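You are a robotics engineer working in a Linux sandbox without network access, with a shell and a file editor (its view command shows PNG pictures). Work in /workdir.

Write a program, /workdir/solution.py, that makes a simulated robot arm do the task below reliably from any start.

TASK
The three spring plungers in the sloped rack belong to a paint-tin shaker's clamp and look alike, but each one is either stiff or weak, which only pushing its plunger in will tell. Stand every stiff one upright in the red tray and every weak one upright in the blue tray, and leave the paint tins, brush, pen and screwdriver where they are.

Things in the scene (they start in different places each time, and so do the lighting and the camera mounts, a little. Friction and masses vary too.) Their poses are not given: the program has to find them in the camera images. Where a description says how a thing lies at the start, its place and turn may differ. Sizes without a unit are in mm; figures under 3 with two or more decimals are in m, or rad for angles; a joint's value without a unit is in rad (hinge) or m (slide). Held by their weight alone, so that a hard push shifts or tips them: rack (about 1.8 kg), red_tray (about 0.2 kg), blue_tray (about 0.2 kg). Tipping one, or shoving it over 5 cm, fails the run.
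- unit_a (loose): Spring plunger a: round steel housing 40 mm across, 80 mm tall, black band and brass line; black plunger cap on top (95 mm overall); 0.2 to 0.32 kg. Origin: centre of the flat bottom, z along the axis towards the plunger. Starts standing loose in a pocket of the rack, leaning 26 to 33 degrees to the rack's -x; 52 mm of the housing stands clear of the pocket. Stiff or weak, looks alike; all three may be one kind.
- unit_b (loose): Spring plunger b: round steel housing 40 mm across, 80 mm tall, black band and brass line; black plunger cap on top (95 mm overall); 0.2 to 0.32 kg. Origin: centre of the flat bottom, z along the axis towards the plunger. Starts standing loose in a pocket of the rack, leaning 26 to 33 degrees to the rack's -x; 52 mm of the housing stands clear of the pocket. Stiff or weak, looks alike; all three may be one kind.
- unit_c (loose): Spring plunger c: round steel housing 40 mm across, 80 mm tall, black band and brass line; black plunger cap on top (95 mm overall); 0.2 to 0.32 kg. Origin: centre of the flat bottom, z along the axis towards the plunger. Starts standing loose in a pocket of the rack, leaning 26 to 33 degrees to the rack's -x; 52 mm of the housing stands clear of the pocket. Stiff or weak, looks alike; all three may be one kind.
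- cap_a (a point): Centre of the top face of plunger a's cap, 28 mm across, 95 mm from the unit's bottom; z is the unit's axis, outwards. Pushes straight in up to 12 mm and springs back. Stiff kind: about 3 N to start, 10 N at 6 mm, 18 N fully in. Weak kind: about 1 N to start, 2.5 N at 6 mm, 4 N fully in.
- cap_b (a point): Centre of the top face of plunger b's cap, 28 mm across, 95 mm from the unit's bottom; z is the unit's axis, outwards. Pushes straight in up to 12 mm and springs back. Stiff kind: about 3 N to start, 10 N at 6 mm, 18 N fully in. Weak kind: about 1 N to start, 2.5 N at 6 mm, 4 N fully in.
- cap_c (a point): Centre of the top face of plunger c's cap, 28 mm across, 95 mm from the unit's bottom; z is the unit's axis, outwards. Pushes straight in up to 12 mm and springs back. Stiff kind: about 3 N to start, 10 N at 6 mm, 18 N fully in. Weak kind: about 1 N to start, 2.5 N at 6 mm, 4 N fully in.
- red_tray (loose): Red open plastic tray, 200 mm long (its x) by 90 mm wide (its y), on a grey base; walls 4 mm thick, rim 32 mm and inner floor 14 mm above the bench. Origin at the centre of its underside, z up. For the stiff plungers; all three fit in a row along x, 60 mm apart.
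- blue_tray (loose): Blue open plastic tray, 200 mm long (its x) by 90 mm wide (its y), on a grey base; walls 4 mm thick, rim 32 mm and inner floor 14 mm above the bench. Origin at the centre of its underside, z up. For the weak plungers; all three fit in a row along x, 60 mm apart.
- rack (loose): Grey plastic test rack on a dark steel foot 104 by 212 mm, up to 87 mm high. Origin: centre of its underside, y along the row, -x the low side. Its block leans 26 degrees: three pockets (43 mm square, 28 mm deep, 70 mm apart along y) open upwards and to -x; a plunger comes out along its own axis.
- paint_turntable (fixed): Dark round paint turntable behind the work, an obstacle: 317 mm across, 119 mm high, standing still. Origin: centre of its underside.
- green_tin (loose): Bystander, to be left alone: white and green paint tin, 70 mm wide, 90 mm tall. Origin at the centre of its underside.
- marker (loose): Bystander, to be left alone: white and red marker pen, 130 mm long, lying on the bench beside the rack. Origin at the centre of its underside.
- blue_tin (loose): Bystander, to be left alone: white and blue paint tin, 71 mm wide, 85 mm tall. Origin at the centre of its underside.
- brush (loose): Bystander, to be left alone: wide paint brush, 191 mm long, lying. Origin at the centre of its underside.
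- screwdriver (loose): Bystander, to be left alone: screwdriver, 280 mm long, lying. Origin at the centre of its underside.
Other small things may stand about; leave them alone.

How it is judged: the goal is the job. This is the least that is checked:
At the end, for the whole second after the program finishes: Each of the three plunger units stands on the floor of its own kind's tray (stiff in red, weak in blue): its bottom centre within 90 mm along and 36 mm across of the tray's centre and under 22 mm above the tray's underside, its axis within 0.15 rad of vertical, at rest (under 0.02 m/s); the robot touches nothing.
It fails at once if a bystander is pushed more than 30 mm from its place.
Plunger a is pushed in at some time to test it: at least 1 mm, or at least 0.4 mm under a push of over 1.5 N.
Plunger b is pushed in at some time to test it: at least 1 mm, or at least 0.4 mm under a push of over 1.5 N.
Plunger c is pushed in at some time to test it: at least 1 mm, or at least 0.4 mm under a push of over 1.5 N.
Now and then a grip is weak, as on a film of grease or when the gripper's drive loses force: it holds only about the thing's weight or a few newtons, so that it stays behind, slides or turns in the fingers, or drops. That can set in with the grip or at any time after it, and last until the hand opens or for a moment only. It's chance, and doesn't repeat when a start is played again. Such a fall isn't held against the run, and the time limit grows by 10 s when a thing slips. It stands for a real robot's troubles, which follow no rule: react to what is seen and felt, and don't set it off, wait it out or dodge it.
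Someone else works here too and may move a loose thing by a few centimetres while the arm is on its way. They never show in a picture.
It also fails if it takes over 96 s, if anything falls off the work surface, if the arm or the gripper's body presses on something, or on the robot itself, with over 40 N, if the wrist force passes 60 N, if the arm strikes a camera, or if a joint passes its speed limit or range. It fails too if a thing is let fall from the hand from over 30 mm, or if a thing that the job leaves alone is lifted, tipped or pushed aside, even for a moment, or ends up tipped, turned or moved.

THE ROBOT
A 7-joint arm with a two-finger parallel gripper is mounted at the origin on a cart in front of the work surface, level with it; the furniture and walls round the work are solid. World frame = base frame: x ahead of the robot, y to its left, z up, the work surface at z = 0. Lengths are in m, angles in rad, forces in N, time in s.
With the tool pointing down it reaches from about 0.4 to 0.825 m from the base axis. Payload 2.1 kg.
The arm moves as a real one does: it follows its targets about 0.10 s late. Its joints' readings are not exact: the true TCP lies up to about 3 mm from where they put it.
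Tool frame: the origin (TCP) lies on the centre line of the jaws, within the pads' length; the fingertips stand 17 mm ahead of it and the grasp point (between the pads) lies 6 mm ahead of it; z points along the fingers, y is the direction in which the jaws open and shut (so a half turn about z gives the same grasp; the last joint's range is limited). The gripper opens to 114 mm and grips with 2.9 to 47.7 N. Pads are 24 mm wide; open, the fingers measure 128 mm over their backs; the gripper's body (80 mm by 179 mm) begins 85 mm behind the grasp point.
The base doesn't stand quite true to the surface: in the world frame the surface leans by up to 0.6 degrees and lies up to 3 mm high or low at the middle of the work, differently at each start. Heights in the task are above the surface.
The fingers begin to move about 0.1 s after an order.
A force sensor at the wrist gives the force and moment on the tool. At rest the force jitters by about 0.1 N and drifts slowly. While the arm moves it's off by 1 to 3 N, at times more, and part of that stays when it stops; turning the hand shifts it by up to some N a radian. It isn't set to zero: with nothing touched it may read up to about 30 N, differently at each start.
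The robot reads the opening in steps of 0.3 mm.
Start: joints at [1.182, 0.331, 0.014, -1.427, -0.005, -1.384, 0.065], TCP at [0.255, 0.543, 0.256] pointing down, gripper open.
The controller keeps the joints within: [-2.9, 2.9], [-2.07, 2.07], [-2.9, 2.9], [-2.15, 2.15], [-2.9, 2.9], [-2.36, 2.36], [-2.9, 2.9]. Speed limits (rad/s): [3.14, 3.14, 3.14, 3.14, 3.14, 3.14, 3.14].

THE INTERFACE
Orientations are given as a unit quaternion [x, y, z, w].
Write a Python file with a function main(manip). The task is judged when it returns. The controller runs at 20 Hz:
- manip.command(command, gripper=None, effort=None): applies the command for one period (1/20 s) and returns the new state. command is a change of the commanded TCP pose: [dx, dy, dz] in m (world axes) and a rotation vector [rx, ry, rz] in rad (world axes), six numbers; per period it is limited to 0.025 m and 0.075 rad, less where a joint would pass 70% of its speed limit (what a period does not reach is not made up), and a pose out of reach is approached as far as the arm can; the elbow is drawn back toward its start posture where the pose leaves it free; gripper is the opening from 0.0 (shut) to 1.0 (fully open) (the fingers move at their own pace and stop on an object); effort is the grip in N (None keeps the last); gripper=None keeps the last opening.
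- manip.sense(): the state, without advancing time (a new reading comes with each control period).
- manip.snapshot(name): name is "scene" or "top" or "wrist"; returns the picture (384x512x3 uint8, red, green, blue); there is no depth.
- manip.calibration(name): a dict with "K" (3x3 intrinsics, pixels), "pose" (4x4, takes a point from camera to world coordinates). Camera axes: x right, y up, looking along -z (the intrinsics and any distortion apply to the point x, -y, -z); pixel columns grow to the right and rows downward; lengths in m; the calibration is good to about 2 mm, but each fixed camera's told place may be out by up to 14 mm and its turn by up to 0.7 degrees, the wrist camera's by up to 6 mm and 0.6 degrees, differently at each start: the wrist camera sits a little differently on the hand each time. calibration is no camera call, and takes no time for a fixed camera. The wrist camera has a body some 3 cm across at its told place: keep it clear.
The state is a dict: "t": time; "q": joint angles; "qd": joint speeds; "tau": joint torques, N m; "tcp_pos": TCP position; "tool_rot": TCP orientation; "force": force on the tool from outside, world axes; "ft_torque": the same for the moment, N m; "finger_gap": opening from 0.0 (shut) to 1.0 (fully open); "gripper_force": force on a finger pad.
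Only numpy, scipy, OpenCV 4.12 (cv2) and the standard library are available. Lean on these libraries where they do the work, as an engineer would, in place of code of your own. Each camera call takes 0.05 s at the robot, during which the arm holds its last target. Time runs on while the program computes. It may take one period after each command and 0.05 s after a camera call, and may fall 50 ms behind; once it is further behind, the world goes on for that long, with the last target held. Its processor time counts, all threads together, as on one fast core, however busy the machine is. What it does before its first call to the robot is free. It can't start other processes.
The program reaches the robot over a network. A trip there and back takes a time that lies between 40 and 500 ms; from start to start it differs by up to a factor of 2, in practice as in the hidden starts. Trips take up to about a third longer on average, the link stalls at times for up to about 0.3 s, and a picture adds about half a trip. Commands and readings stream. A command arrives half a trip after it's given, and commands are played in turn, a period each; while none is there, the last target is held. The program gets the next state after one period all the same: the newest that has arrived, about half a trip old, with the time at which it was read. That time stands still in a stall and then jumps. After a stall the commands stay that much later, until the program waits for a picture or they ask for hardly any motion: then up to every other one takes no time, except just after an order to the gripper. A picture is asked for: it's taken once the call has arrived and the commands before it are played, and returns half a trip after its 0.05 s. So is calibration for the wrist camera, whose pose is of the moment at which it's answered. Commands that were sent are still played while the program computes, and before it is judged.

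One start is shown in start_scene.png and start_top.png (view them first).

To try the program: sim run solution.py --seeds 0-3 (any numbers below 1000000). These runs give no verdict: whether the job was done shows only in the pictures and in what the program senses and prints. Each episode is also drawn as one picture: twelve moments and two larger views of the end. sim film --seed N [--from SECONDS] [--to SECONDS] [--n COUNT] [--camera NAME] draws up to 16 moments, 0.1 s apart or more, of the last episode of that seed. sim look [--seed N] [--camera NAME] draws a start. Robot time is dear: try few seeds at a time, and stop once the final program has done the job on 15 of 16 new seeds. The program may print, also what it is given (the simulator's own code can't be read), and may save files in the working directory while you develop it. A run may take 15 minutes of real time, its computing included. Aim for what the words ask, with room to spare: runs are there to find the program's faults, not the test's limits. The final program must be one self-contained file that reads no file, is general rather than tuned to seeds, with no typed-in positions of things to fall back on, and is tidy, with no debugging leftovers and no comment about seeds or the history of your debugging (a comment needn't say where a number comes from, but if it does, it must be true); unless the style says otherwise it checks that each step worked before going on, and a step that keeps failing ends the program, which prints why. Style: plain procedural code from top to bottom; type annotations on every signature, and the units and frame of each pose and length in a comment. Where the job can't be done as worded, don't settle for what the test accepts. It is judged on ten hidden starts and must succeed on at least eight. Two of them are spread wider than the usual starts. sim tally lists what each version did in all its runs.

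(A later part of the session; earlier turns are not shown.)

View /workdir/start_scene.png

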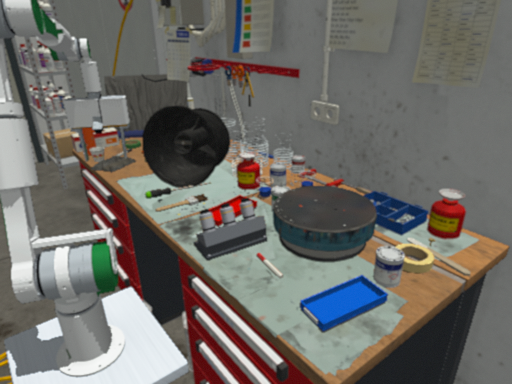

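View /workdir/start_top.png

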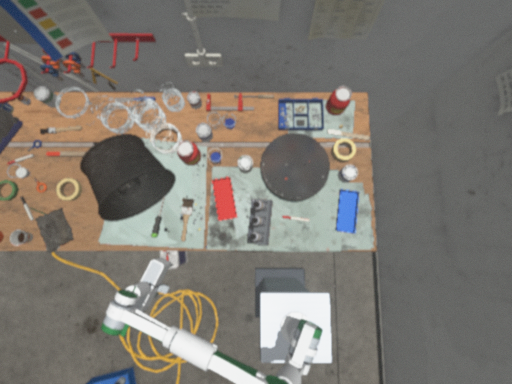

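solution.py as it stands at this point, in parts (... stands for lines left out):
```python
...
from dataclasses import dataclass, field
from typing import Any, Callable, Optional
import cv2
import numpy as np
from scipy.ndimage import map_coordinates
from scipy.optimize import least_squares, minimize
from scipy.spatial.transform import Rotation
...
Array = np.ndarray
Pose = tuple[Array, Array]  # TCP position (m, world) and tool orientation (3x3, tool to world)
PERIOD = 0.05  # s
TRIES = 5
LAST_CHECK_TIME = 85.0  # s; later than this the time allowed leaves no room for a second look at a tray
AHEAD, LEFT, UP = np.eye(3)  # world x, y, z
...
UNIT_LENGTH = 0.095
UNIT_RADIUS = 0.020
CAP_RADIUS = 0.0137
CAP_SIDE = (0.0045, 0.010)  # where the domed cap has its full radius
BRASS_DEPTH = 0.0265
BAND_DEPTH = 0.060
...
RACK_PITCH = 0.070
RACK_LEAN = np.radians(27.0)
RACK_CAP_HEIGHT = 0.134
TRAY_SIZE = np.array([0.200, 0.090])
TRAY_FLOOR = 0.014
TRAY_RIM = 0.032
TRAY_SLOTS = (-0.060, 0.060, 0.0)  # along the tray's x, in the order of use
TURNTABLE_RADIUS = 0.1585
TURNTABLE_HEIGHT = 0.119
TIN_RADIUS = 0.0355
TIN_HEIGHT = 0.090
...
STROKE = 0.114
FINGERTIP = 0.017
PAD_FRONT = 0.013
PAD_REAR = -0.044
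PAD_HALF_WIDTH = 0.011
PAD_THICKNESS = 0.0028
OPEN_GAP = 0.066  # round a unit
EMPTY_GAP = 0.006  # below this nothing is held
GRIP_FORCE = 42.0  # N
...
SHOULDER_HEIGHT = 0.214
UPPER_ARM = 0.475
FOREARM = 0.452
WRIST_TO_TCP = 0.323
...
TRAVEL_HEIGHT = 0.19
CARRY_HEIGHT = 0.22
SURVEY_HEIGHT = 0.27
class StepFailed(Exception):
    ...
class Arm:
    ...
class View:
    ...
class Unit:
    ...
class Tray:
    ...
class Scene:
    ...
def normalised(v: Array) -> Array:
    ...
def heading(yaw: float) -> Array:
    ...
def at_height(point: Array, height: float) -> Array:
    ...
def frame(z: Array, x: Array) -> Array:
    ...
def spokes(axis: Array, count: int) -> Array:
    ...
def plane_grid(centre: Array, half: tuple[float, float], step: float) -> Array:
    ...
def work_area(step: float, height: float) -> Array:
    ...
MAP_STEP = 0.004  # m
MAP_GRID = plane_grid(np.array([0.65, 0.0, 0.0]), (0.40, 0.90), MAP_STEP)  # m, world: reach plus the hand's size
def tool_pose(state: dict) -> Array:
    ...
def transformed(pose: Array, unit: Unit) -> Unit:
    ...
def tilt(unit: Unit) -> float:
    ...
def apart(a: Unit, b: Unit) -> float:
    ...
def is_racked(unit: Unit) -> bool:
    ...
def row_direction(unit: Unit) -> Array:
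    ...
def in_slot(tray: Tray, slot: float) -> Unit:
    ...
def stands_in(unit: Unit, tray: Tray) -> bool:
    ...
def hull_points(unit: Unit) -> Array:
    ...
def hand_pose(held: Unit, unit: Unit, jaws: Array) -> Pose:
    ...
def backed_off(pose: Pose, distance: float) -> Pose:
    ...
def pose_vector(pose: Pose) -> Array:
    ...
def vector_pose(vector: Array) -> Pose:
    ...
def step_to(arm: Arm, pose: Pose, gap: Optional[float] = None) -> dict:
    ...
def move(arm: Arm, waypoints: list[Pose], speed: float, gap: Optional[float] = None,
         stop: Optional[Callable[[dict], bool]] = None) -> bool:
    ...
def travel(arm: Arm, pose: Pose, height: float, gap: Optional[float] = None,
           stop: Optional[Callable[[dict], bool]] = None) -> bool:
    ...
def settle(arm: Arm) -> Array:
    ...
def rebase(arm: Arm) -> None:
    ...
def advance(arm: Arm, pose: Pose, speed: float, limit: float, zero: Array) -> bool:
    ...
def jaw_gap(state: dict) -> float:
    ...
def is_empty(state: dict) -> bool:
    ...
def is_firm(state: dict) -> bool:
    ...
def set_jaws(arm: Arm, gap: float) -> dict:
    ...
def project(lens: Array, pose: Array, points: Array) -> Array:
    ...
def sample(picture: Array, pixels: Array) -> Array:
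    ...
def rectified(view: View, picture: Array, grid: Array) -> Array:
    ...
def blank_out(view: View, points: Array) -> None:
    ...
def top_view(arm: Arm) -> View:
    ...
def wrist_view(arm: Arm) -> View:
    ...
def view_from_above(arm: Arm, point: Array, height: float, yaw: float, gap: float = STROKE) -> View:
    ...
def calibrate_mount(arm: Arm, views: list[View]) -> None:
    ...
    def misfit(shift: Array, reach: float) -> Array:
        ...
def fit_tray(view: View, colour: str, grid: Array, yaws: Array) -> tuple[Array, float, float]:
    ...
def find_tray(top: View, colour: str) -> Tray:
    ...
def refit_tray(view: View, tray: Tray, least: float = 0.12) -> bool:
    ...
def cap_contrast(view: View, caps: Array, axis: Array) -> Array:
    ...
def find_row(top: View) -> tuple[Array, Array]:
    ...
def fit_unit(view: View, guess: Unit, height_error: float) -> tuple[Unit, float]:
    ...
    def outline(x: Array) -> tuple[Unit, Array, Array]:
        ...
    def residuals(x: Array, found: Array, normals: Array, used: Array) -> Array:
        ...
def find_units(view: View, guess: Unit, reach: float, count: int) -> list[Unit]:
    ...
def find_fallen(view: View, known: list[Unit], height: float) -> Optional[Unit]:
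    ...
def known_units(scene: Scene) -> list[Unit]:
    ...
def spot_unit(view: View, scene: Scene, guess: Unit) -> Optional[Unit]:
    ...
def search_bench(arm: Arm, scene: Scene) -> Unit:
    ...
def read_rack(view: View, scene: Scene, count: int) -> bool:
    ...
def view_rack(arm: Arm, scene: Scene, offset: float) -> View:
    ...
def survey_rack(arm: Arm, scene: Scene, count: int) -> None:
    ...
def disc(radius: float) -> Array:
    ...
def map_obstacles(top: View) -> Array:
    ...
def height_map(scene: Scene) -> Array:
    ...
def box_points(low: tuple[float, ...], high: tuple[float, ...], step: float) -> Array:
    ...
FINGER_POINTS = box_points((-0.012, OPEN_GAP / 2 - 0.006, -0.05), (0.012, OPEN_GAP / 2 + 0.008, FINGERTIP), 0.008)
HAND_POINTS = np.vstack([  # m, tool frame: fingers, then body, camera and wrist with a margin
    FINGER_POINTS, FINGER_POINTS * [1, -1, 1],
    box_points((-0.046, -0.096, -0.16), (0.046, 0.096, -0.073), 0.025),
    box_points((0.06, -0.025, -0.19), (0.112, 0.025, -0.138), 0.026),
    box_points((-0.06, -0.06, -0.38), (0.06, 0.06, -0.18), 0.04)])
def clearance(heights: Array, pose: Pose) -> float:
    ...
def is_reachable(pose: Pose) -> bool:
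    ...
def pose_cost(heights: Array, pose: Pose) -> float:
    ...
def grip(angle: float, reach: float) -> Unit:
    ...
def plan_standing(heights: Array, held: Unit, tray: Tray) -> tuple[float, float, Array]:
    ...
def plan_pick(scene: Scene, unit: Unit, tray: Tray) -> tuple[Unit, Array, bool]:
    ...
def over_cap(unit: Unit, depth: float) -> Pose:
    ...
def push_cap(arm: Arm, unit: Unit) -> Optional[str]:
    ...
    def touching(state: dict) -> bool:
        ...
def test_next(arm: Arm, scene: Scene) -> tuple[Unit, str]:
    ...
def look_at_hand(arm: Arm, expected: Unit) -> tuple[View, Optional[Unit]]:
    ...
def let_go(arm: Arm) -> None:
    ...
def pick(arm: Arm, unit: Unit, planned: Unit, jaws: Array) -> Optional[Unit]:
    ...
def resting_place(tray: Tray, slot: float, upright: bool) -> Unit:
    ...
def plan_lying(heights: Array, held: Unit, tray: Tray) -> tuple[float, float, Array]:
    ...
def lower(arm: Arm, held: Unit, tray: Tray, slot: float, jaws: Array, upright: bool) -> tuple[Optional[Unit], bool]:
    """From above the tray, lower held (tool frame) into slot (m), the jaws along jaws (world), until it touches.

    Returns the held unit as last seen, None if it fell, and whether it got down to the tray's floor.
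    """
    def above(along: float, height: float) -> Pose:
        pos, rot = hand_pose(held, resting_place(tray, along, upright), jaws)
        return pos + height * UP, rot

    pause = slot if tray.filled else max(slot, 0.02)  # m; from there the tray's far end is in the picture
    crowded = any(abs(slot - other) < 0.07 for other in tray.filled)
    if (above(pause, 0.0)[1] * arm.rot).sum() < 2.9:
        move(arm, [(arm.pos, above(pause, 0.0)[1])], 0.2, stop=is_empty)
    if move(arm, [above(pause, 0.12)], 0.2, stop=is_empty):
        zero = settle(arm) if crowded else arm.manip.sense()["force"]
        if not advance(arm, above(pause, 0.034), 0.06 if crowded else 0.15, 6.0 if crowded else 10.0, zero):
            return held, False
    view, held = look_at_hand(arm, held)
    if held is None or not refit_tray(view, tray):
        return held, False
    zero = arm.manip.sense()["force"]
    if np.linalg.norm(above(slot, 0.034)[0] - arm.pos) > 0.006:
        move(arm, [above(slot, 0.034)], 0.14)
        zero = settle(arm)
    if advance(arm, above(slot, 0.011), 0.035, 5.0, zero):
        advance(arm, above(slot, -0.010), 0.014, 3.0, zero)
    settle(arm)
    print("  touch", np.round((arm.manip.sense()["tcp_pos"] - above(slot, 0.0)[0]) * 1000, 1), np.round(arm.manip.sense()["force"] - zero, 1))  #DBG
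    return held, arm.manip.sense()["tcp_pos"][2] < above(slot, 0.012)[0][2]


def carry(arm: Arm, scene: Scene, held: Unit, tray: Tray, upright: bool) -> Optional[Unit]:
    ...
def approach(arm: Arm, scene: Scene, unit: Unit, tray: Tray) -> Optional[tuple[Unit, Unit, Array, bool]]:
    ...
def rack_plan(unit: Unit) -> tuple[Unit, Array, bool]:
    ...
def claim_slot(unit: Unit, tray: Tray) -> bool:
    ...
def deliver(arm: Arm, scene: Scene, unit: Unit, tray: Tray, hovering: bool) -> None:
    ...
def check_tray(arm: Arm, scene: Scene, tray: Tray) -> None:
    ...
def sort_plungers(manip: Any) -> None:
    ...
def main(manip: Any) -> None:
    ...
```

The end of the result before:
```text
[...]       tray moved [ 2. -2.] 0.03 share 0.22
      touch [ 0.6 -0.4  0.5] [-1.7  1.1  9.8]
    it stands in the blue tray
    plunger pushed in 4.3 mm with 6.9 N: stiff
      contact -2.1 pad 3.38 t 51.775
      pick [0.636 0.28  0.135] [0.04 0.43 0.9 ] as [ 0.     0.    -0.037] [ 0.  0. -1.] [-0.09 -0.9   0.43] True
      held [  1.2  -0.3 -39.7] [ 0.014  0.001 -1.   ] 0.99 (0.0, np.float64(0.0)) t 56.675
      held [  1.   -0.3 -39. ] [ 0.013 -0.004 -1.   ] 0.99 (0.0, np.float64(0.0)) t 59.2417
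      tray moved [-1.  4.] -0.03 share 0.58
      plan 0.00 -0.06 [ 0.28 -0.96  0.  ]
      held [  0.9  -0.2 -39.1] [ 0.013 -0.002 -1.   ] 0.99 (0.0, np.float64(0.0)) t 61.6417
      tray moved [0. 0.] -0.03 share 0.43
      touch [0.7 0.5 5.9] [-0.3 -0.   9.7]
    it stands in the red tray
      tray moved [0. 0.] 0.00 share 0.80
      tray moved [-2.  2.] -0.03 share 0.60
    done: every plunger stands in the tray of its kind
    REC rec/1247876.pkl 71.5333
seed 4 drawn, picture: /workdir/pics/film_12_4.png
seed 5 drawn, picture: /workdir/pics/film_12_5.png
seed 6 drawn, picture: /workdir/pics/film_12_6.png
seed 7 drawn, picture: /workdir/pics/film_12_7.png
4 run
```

```bash
cd /workdir; sed -i 's/above(slot, 0.011), 0.035/above(slot, 0.013), 0.035/; s/above(slot, 0.012)\[0\]\[2\]/above(slot, 0.013)[0][2]/' solution.py
cat > inj.txt <<'E'

_m0=main;_test=test_next
INJ={'arm':False,'n':0}
def test_next(a,s):
    r=_test(a,s);INJ.update(arm=True,n=0,at=int(np.random.default_rng().integers(30,75)));return r
def main(manip):
    class W:
        sense=staticmethod(manip.sense);calibration=staticmethod(manip.calibration);snapshot=staticmethod(manip.snapshot)
        def command(s,c,g=None,e=None):
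            if INJ['arm']:
                if INJ['n'] or manip.sense()['gripper_force']>20: INJ['n']+=1
                k=INJ['n']-INJ['at']
                if k==0: print('INJECT',INJ['at'],manip.sense()['t'],manip.sense()['tcp_pos'].round(3))
                if 0<=k<5: g=.37
                if k==5: g=0.;INJ['arm']=False
            return manip.command(c,g,e)
    _m0(W())
E
cat > goi.sh <<'E'
cat solution.py inj.txt wrap.txt > dev.py; sim run dev.py --seeds $1 | grep -v "^        unit.* \(1.0\|0.9\)[0-9]$" | grep -v "contact\|tray moved" | sed 's/array//g;s/np.float64//g' | cut -c1-240
E
sh goi.sh 8-10
```

```text
seed 8: ran (78.95 s, 3.27 s of it while the program computed)
  peaks (forces smoothed over 0.04 s; joint_speed as a share of its limit): {'wrist_N': 8.84, 'joint_speed': 0.38}; upsets: ['red_tray was moved 16 mm at 57.2 s']
  printed:
    rack [0.464 0.236 0.134] [0.95 0.31 0.  ] 0.47
    red tray at [ 0.508 -0.21   0.   ], yaw -0.10, share 0.86
    blue tray at [0.466 0.36  0.   ], yaw 0.21, share 0.83
    wrist camera shift [0.2 1.2 1.5] mm, contrast 0.056
    plunger pushed in 7.6 mm with 2.9 N: weak
      pick [0.399 0.221 0.133] [-0.14  0.42  0.89] as [ 0.     0.    -0.037] [ 0.  0. -1.] [ 0.28 -0.85  0.45] True
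      held [  0.6  -0.1 -39.5] [ 0.011  0.004 -1.   ] 1.00 (0.0, (0.0)) t 12.3417
    INJECT 54 14.1 [0.472 0.351 0.223]
      held [  0.6  -0.1 -39.5] [ 0.011  0.004 -1.   ] 0.50 (-0.6, (0.036)) t 14.75
      plan 0.00 -0.06 [ 0.18 -0.98  0.  ]
    the plunger fell out of the hand
    searching the bench for the plunger
        fallen [0.65, 0.64, 0.56, 0.51] [(([0.53 , 0.262, 0.134]), ([-0.37,  0.05,  0.93]), 0.26), (([0.532, 0.263, 0.128]), ([-0.15,  0.43,  0.89]), 0.95), (([0.531, 0.262, 0.128]), ([-0.16,  0.42,  0.9 ]), 0.89), (([0.53 , 0.262, 0.134]),
        fallen [0.65, 0.58, 0.55, 0.49] [(([0.523, 0.235, 0.088]), ([-0.95, -0.11,  0.29]), 0.15), (([0.521, 0.242, 0.095]), ([-0.79, -0.36,  0.5 ]), 0.29), (([0.523, 0.238, 0.062]), ([-0.96, -0.28,  0.05]), 0.43), (([0.524, 0.242, 0.108]),
        fallen [0.78, 0.61, 0.6, 0.54] [(([0.453, 0.358, 0.083]), ([-0.04, -0.02,  1.  ]), 0.97), (([0.654, 0.64 , 0.075]), ([-0.67,  0.74, -0.09]), 0.23), (([0.638, 0.627, 0.101]), ([-0.76,  0.59,  0.28]), 0.25), (([0.633, 0.645, 0.096]), 
    searching the bench for the plunger
        fallen [0.28, 0.27, 0.25, 0.2] [(([0.509, 0.474, 0.001]), ([-0.14, -0.99,  0.02]), 0.23), (([0.532, 0.262, 0.124]), ([-0.13,  0.5 ,  0.86]), 0.83), (([0.53 , 0.26 , 0.128]), ([-0.37,  0.09,  0.93]), 0.52), (([0.265, 0.494, 0.002]), 
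        fallen [0.55, 0.54, 0.5, 0.46] [(([0.523, 0.259, 0.125]), ([-0.82, -0.14,  0.55]), 0.28), (([0.521, 0.247, 0.098]), ([-0.88, -0.25,  0.4 ]), 0.43), (([0.522, 0.24 , 0.069]), ([-0.95, -0.28,  0.1 ]), 0.43), (([0.523, 0.256, 0.121]), 
        fallen [0.94, 0.49, 0.47, 0.39] [(([0.473, 0.372, 0.097]), ([-0.  ,  0.02,  1.  ]), 1.0), (([0.482, 0.201, 0.061]), ([ 0.63, -0.76,  0.17]), 0.24), (([0.478, 0.204, 0.059]), ([ 0.45, -0.78,  0.43]), 0.0), (([0.515, 0.203, 0.116]), (
    it stands in the blue tray
    plunger pushed in 7.0 mm with 2.7 N: weak
      pick [0.465 0.243 0.133] [-0.14  0.42  0.9 ] as [ 0.     0.    -0.037] [ 0.  0. -1.] [ 0.28 -0.85  0.45] True
      held [  0.9  -0.  -40.2] [ 0.012  0.004 -1.   ] 0.99 (0.0, (0.0)) t 38.9667
      held [  0.9   0.1 -39.9] [ 0.013  0.003 -1.   ] 1.00 (0.0, (0.0)) t 41.3
      plan 0.00 -0.06 [ 0.21 -0.98  0.  ]
    INJECT 73 42.1667 [0.411 0.356 0.189]
    the plunger fell out of the hand
    searching the bench for the plunger
        fallen [0.91, 0.74, 0.61, 0.6] [(([0.443, 0.531, 0.014]), ([ 0.52,  0.85, -0.02]), 0.87), (([0.443, 0.531, 0.014]), ([ 0.53,  0.85, -0.02]), 0.87), (([0.443, 0.531, 0.014]), ([ 0.53,  0.85, -0.01]), 0.87), (([0.443, 0.531, 0.013]), 
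        spot [0.4434 0.5239 0.01  ] [ 0.536  0.842 -0.057] 0.96
      pick [0.443 0.524 0.01 ] [ 0.54  0.84 -0.06] as [0.052 0.    0.005] [ 1.  0. -0.] [ 0.85 -0.52  0.  ] False
      held [50.1 -0.2  6. ] [ 0.999 -0.001  0.053] 0.81 (0.0, (0.0)) t 52.1083
      held [50.2 -0.1  6.3] [0.999 0.001 0.035] 0.75 (0.0, (0.0)) t 56.7083
      plan 10.69 0.035 [-0.13 -0.99  0.  ]
      held [50.2 -0.1  6.2] [ 0.999 -0.     0.033] 0.79 (0.0, (0.0)) t 59.1083
      touch [ 0.9 -0.2 -4.6] [-0.1  0.8 10.9]
        spot [ 0.6079 -0.2008  0.0356] [ 0.995 -0.103  0.015] 0.95
        spot [ 0.6082 -0.201   0.0358] [ 0.994 -0.107  0.018] 0.89
      pick [ 0.608 -0.201  0.036] [ 0.99 -0.11  0.02] as [0.052 0.    0.016] [ 1.  0. -0.] [-0.1  -0.99  0.  ] False
      held [45.5  0.1 27.1] [0.995 0.004 0.097] 0.74 (0.0, (0.0)) t 68.85
    no firm grip: letting go to grip again
        spot [ 0.6147 -0.2059  0.0359] [ 0.985 -0.169  0.019] 0.95
        spot [ 0.6146 -0.2055  0.0363] [ 0.985 -0.169  0.023] 0.97
      pick [ 0.615 -0.205  0.036] [ 0.99 -0.17  0.02] as [0.052 0.    0.016] [ 1.  0. -0.] [-0.17 -0.99  0.  ] False
      held [47.   0.3 27. ] [0.995 0.007 0.1  ] 0.81 (0.0, (0.0)) t 75.375
    no firm grip: letting go to grip again
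        spot [ 0.6131 -0.2059  0.0274] [ 0.987 -0.155 -0.034] 0.73
    stopped: a plunger lies where the hand has no room to grip it
    REC rec/1517949.pkl 77.5417
seed 9: ran (30.42 s, 1.88 s of it while the program computed)
  peaks (forces smoothed over 0.04 s; joint_speed as a share of its limit): {'wrist_N': 8.69, 'joint_speed': 0.33}
  printed:
    rack [0.5   0.164 0.134] [0.99 0.1  0.  ] 0.42
    red tray at [ 0.568 -0.276  0.   ], yaw -0.10, share 0.86
    blue tray at [0.568 0.402 0.   ], yaw -0.10, share 0.81
    wrist camera shift [-1.3 -3.2  1.6] mm, contrast 0.052
    plunger pushed in 5.5 mm with 8.8 N: stiff
      pick [0.419 0.151 0.134] [-0.06  0.44  0.9 ] as [ 0.     0.    -0.037] [ 0.  0. -1.] [ 0.12 -0.89  0.44] True
      held [ -0.5  -0.1 -38.6] [ 0.008  0.001 -1.   ] 1.00 (0.0, (0.0)) t 12.5
    INJECT 64 14.85 [ 0.541 -0.18   0.222]
    the plunger fell out of the hand
    searching the bench for the plunger
        fallen [0.54, 0.52, 0.29, 0.24] [(([ 0.399, -0.349,  0.033]), ([0.26, 0.97, 0.  ]), 0.0), (([ 0.397, -0.35 ,  0.033]), ([0., 1., 0.]), 0.0), (([ 0.4  , -0.354,  0.032]), ([0.5 , 0.87, 0.  ]), 0.0), (([ 0.36 , -0.353,  0.034]), ([-0.
        fallen [0.1, 0.09, 0.08, 0.08] []
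        fallen [0.26, 0.22, 0.19, 0.18] [(([ 0.737, -0.334,  0.085]), ([0.16, 0.6 , 0.78]), 0.0), (([ 0.724, -0.332,  0.085]), ([0.  , 0.62, 0.78]), 0.0), (([ 0.467, -0.335,  0.061]), ([0.64, 0.64, 0.43]), 0.0), (([ 0.731, -0.332,  0.085]),
        fallen [0.14, 0.13, 0.12, 0.11] [(([ 0.413,  0.202, -0.087]), ([0.23, 0.96, 0.18]), 0.36), (([ 0.444,  0.192, -0.011]), ([0.39, 0.73, 0.56]), 0.23)]
        fallen [0.22, 0.21, 0.17, 0.16] [(([0.53 , 0.131, 0.033]), ([ 0.79, -0.49,  0.37]), 0.2), (([0.609, 0.126, 0.113]), ([ 0.84, -0.51, -0.16]), 0.23), (([0.511, 0.095, 0.121]), ([ 0.21, -0.89,  0.4 ]), 0.16), (([0.535, 0.101, 0.127]), 
        fallen [0.23, 0.19, 0.18, 0.18] [(([0.557, 0.164, 0.061]), ([-0.83, -0.28, -0.49]), 0.28), (([0.554, 0.146, 0.116]), ([-0.59, -0.13,  0.8 ]), 0.41), (([ 0.592,  0.495, -0.024]), ([ 0.95, -0.21,  0.25]), 0.28), (([0.553, 0.123, 0.005
        fallen [0.13, 0.13, 0.12, 0.11] [(([0.469, 0.419, 0.012]), ([-0.4 , -0.91, -0.11]), 0.17), (([0.474, 0.416, 0.035]), ([-0.15, -0.78,  0.61]), 0.25)]
    stopped: a plunger was lost and is nowhere to be seen on the bench
    REC rec/1367271.pkl 29.075
seed 10: ran (47.65 s, 1.27 s of it while the program computed)
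  peaks (forces smoothed over 0.04 s; joint_speed as a share of its limit): {'wrist_N': 4.44, 'joint_speed': 0.43}
  printed:
    rack [0.484 0.264 0.134] [0.91 0.41 0.  ] 0.39
    red tray at [0.484 0.462 0.   ], yaw 0.10, share 0.83
    blue tray at [ 0.478 -0.186  0.   ], yaw -0.10, share 0.80
    wrist camera shift [ 2.4  3.1 -3.1] mm, contrast 0.051
    plunger pushed in 7.4 mm with 3.2 N: weak
      pick [0.418 0.232 0.136] [-0.17  0.4   0.9 ] as [ 0.     0.    -0.037] [ 0.  0. -1.] [ 0.35 -0.83  0.43] True
      held [  0.5  -0.6 -38.9] [ 0.008 -0.003 -1.   ] 1.00 (0.0, (0.0)) t 12.4667
    INJECT 61 14.5667 [ 0.458 -0.031  0.222]
    the plunger fell out of the hand
    searching the bench for the plunger
        fallen [1.0, 0.86, 0.67, 0.52] [(([ 0.482, -0.268,  0.064]), ([-0.02, -0.95,  0.31]), 1.0), (([ 0.481, -0.268,  0.061]), ([-0.03, -0.96,  0.29]), 1.0), (([ 0.481, -0.268,  0.061]), ([-0.03, -0.96,  0.29]), 1.0), (([ 0.482, -0.268,  
        spot [ 0.4805 -0.2706  0.0643] [-0.026 -0.946  0.323] 0.98
      pick [ 0.481 -0.271  0.064] [-0.03 -0.95  0.32] as [-0.023  0.    -0.036] [-0.5   0.   -0.87] [ 1.   -0.02  0.  ] True
      held [-32.2  -0.5 -21.8] [-0.6   -0.002 -0.8  ] 0.89 (0.0, (0.0)) t 23.9167
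    no firm grip: letting go to grip again
        spot [ 0.4813 -0.2703  0.064 ] [-0.019 -0.949  0.316] 1.00
        spot [ 0.4809 -0.27    0.0633] [-0.02  -0.948  0.318] 0.96
      pick [ 0.481 -0.27   0.063] [-0.02 -0.95  0.32] as [-0.023  0.    -0.036] [-0.5   0.   -0.87] [ 1.   -0.02 -0.  ] True
      held [-32.8  -0.3 -21.3] [-0.597  0.001 -0.802] 0.87 (0.0, (0.0)) t 30.8333
    no firm grip: letting go to grip again
        spot [ 0.4767 -0.2696  0.0639] [-0.054 -0.947  0.318] 0.95
        spot [ 0.4759 -0.27    0.0634] [-0.056 -0.946  0.319] 0.96
      pick [ 0.476 -0.27   0.063] [-0.06 -0.95  0.32] as [-0.023  0.    -0.036] [-0.5   0.   -0.87] [ 1.   -0.06  0.  ] True
      held [-31.4  -0.6 -22. ] [-0.601 -0.004 -0.799] 0.88 (0.0, (0.0)) t 37.525
    no firm grip: letting go to grip again
        spot [ 0.4766 -0.2689  0.0636] [-0.046 -0.949  0.312] 1.00
        spot [ 0.4761 -0.2692  0.0629] [-0.046 -0.949  0.311] 0.99
      pick [ 0.476 -0.269  0.063] [-0.05 -0.95  0.31] as [-0.023  0.    -0.036] [-0.5   0.   -0.87] [ 1.   -0.05  0.  ] True
      held [-30.9  -0.6 -21.9] [-0.596 -0.006 -0.803] 0.89 (0.0, (0.0)) t 44.175
    no firm grip: letting go to grip again
        spot [ 0.4768 -0.2683  0.0635] [-0.035 -0.95   0.312] 0.98
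    stopped: a plunger could not be stood in the blue tray in 5 tries
    REC rec/1425472.pkl 46.2583
seed 8 drawn, picture: /workdir/pics/film_15_8.png
seed 9 drawn, picture: /workdir/pics/film_15_9.png
seed 10 drawn, picture: /workdir/pics/film_15_10.png
3 run
```

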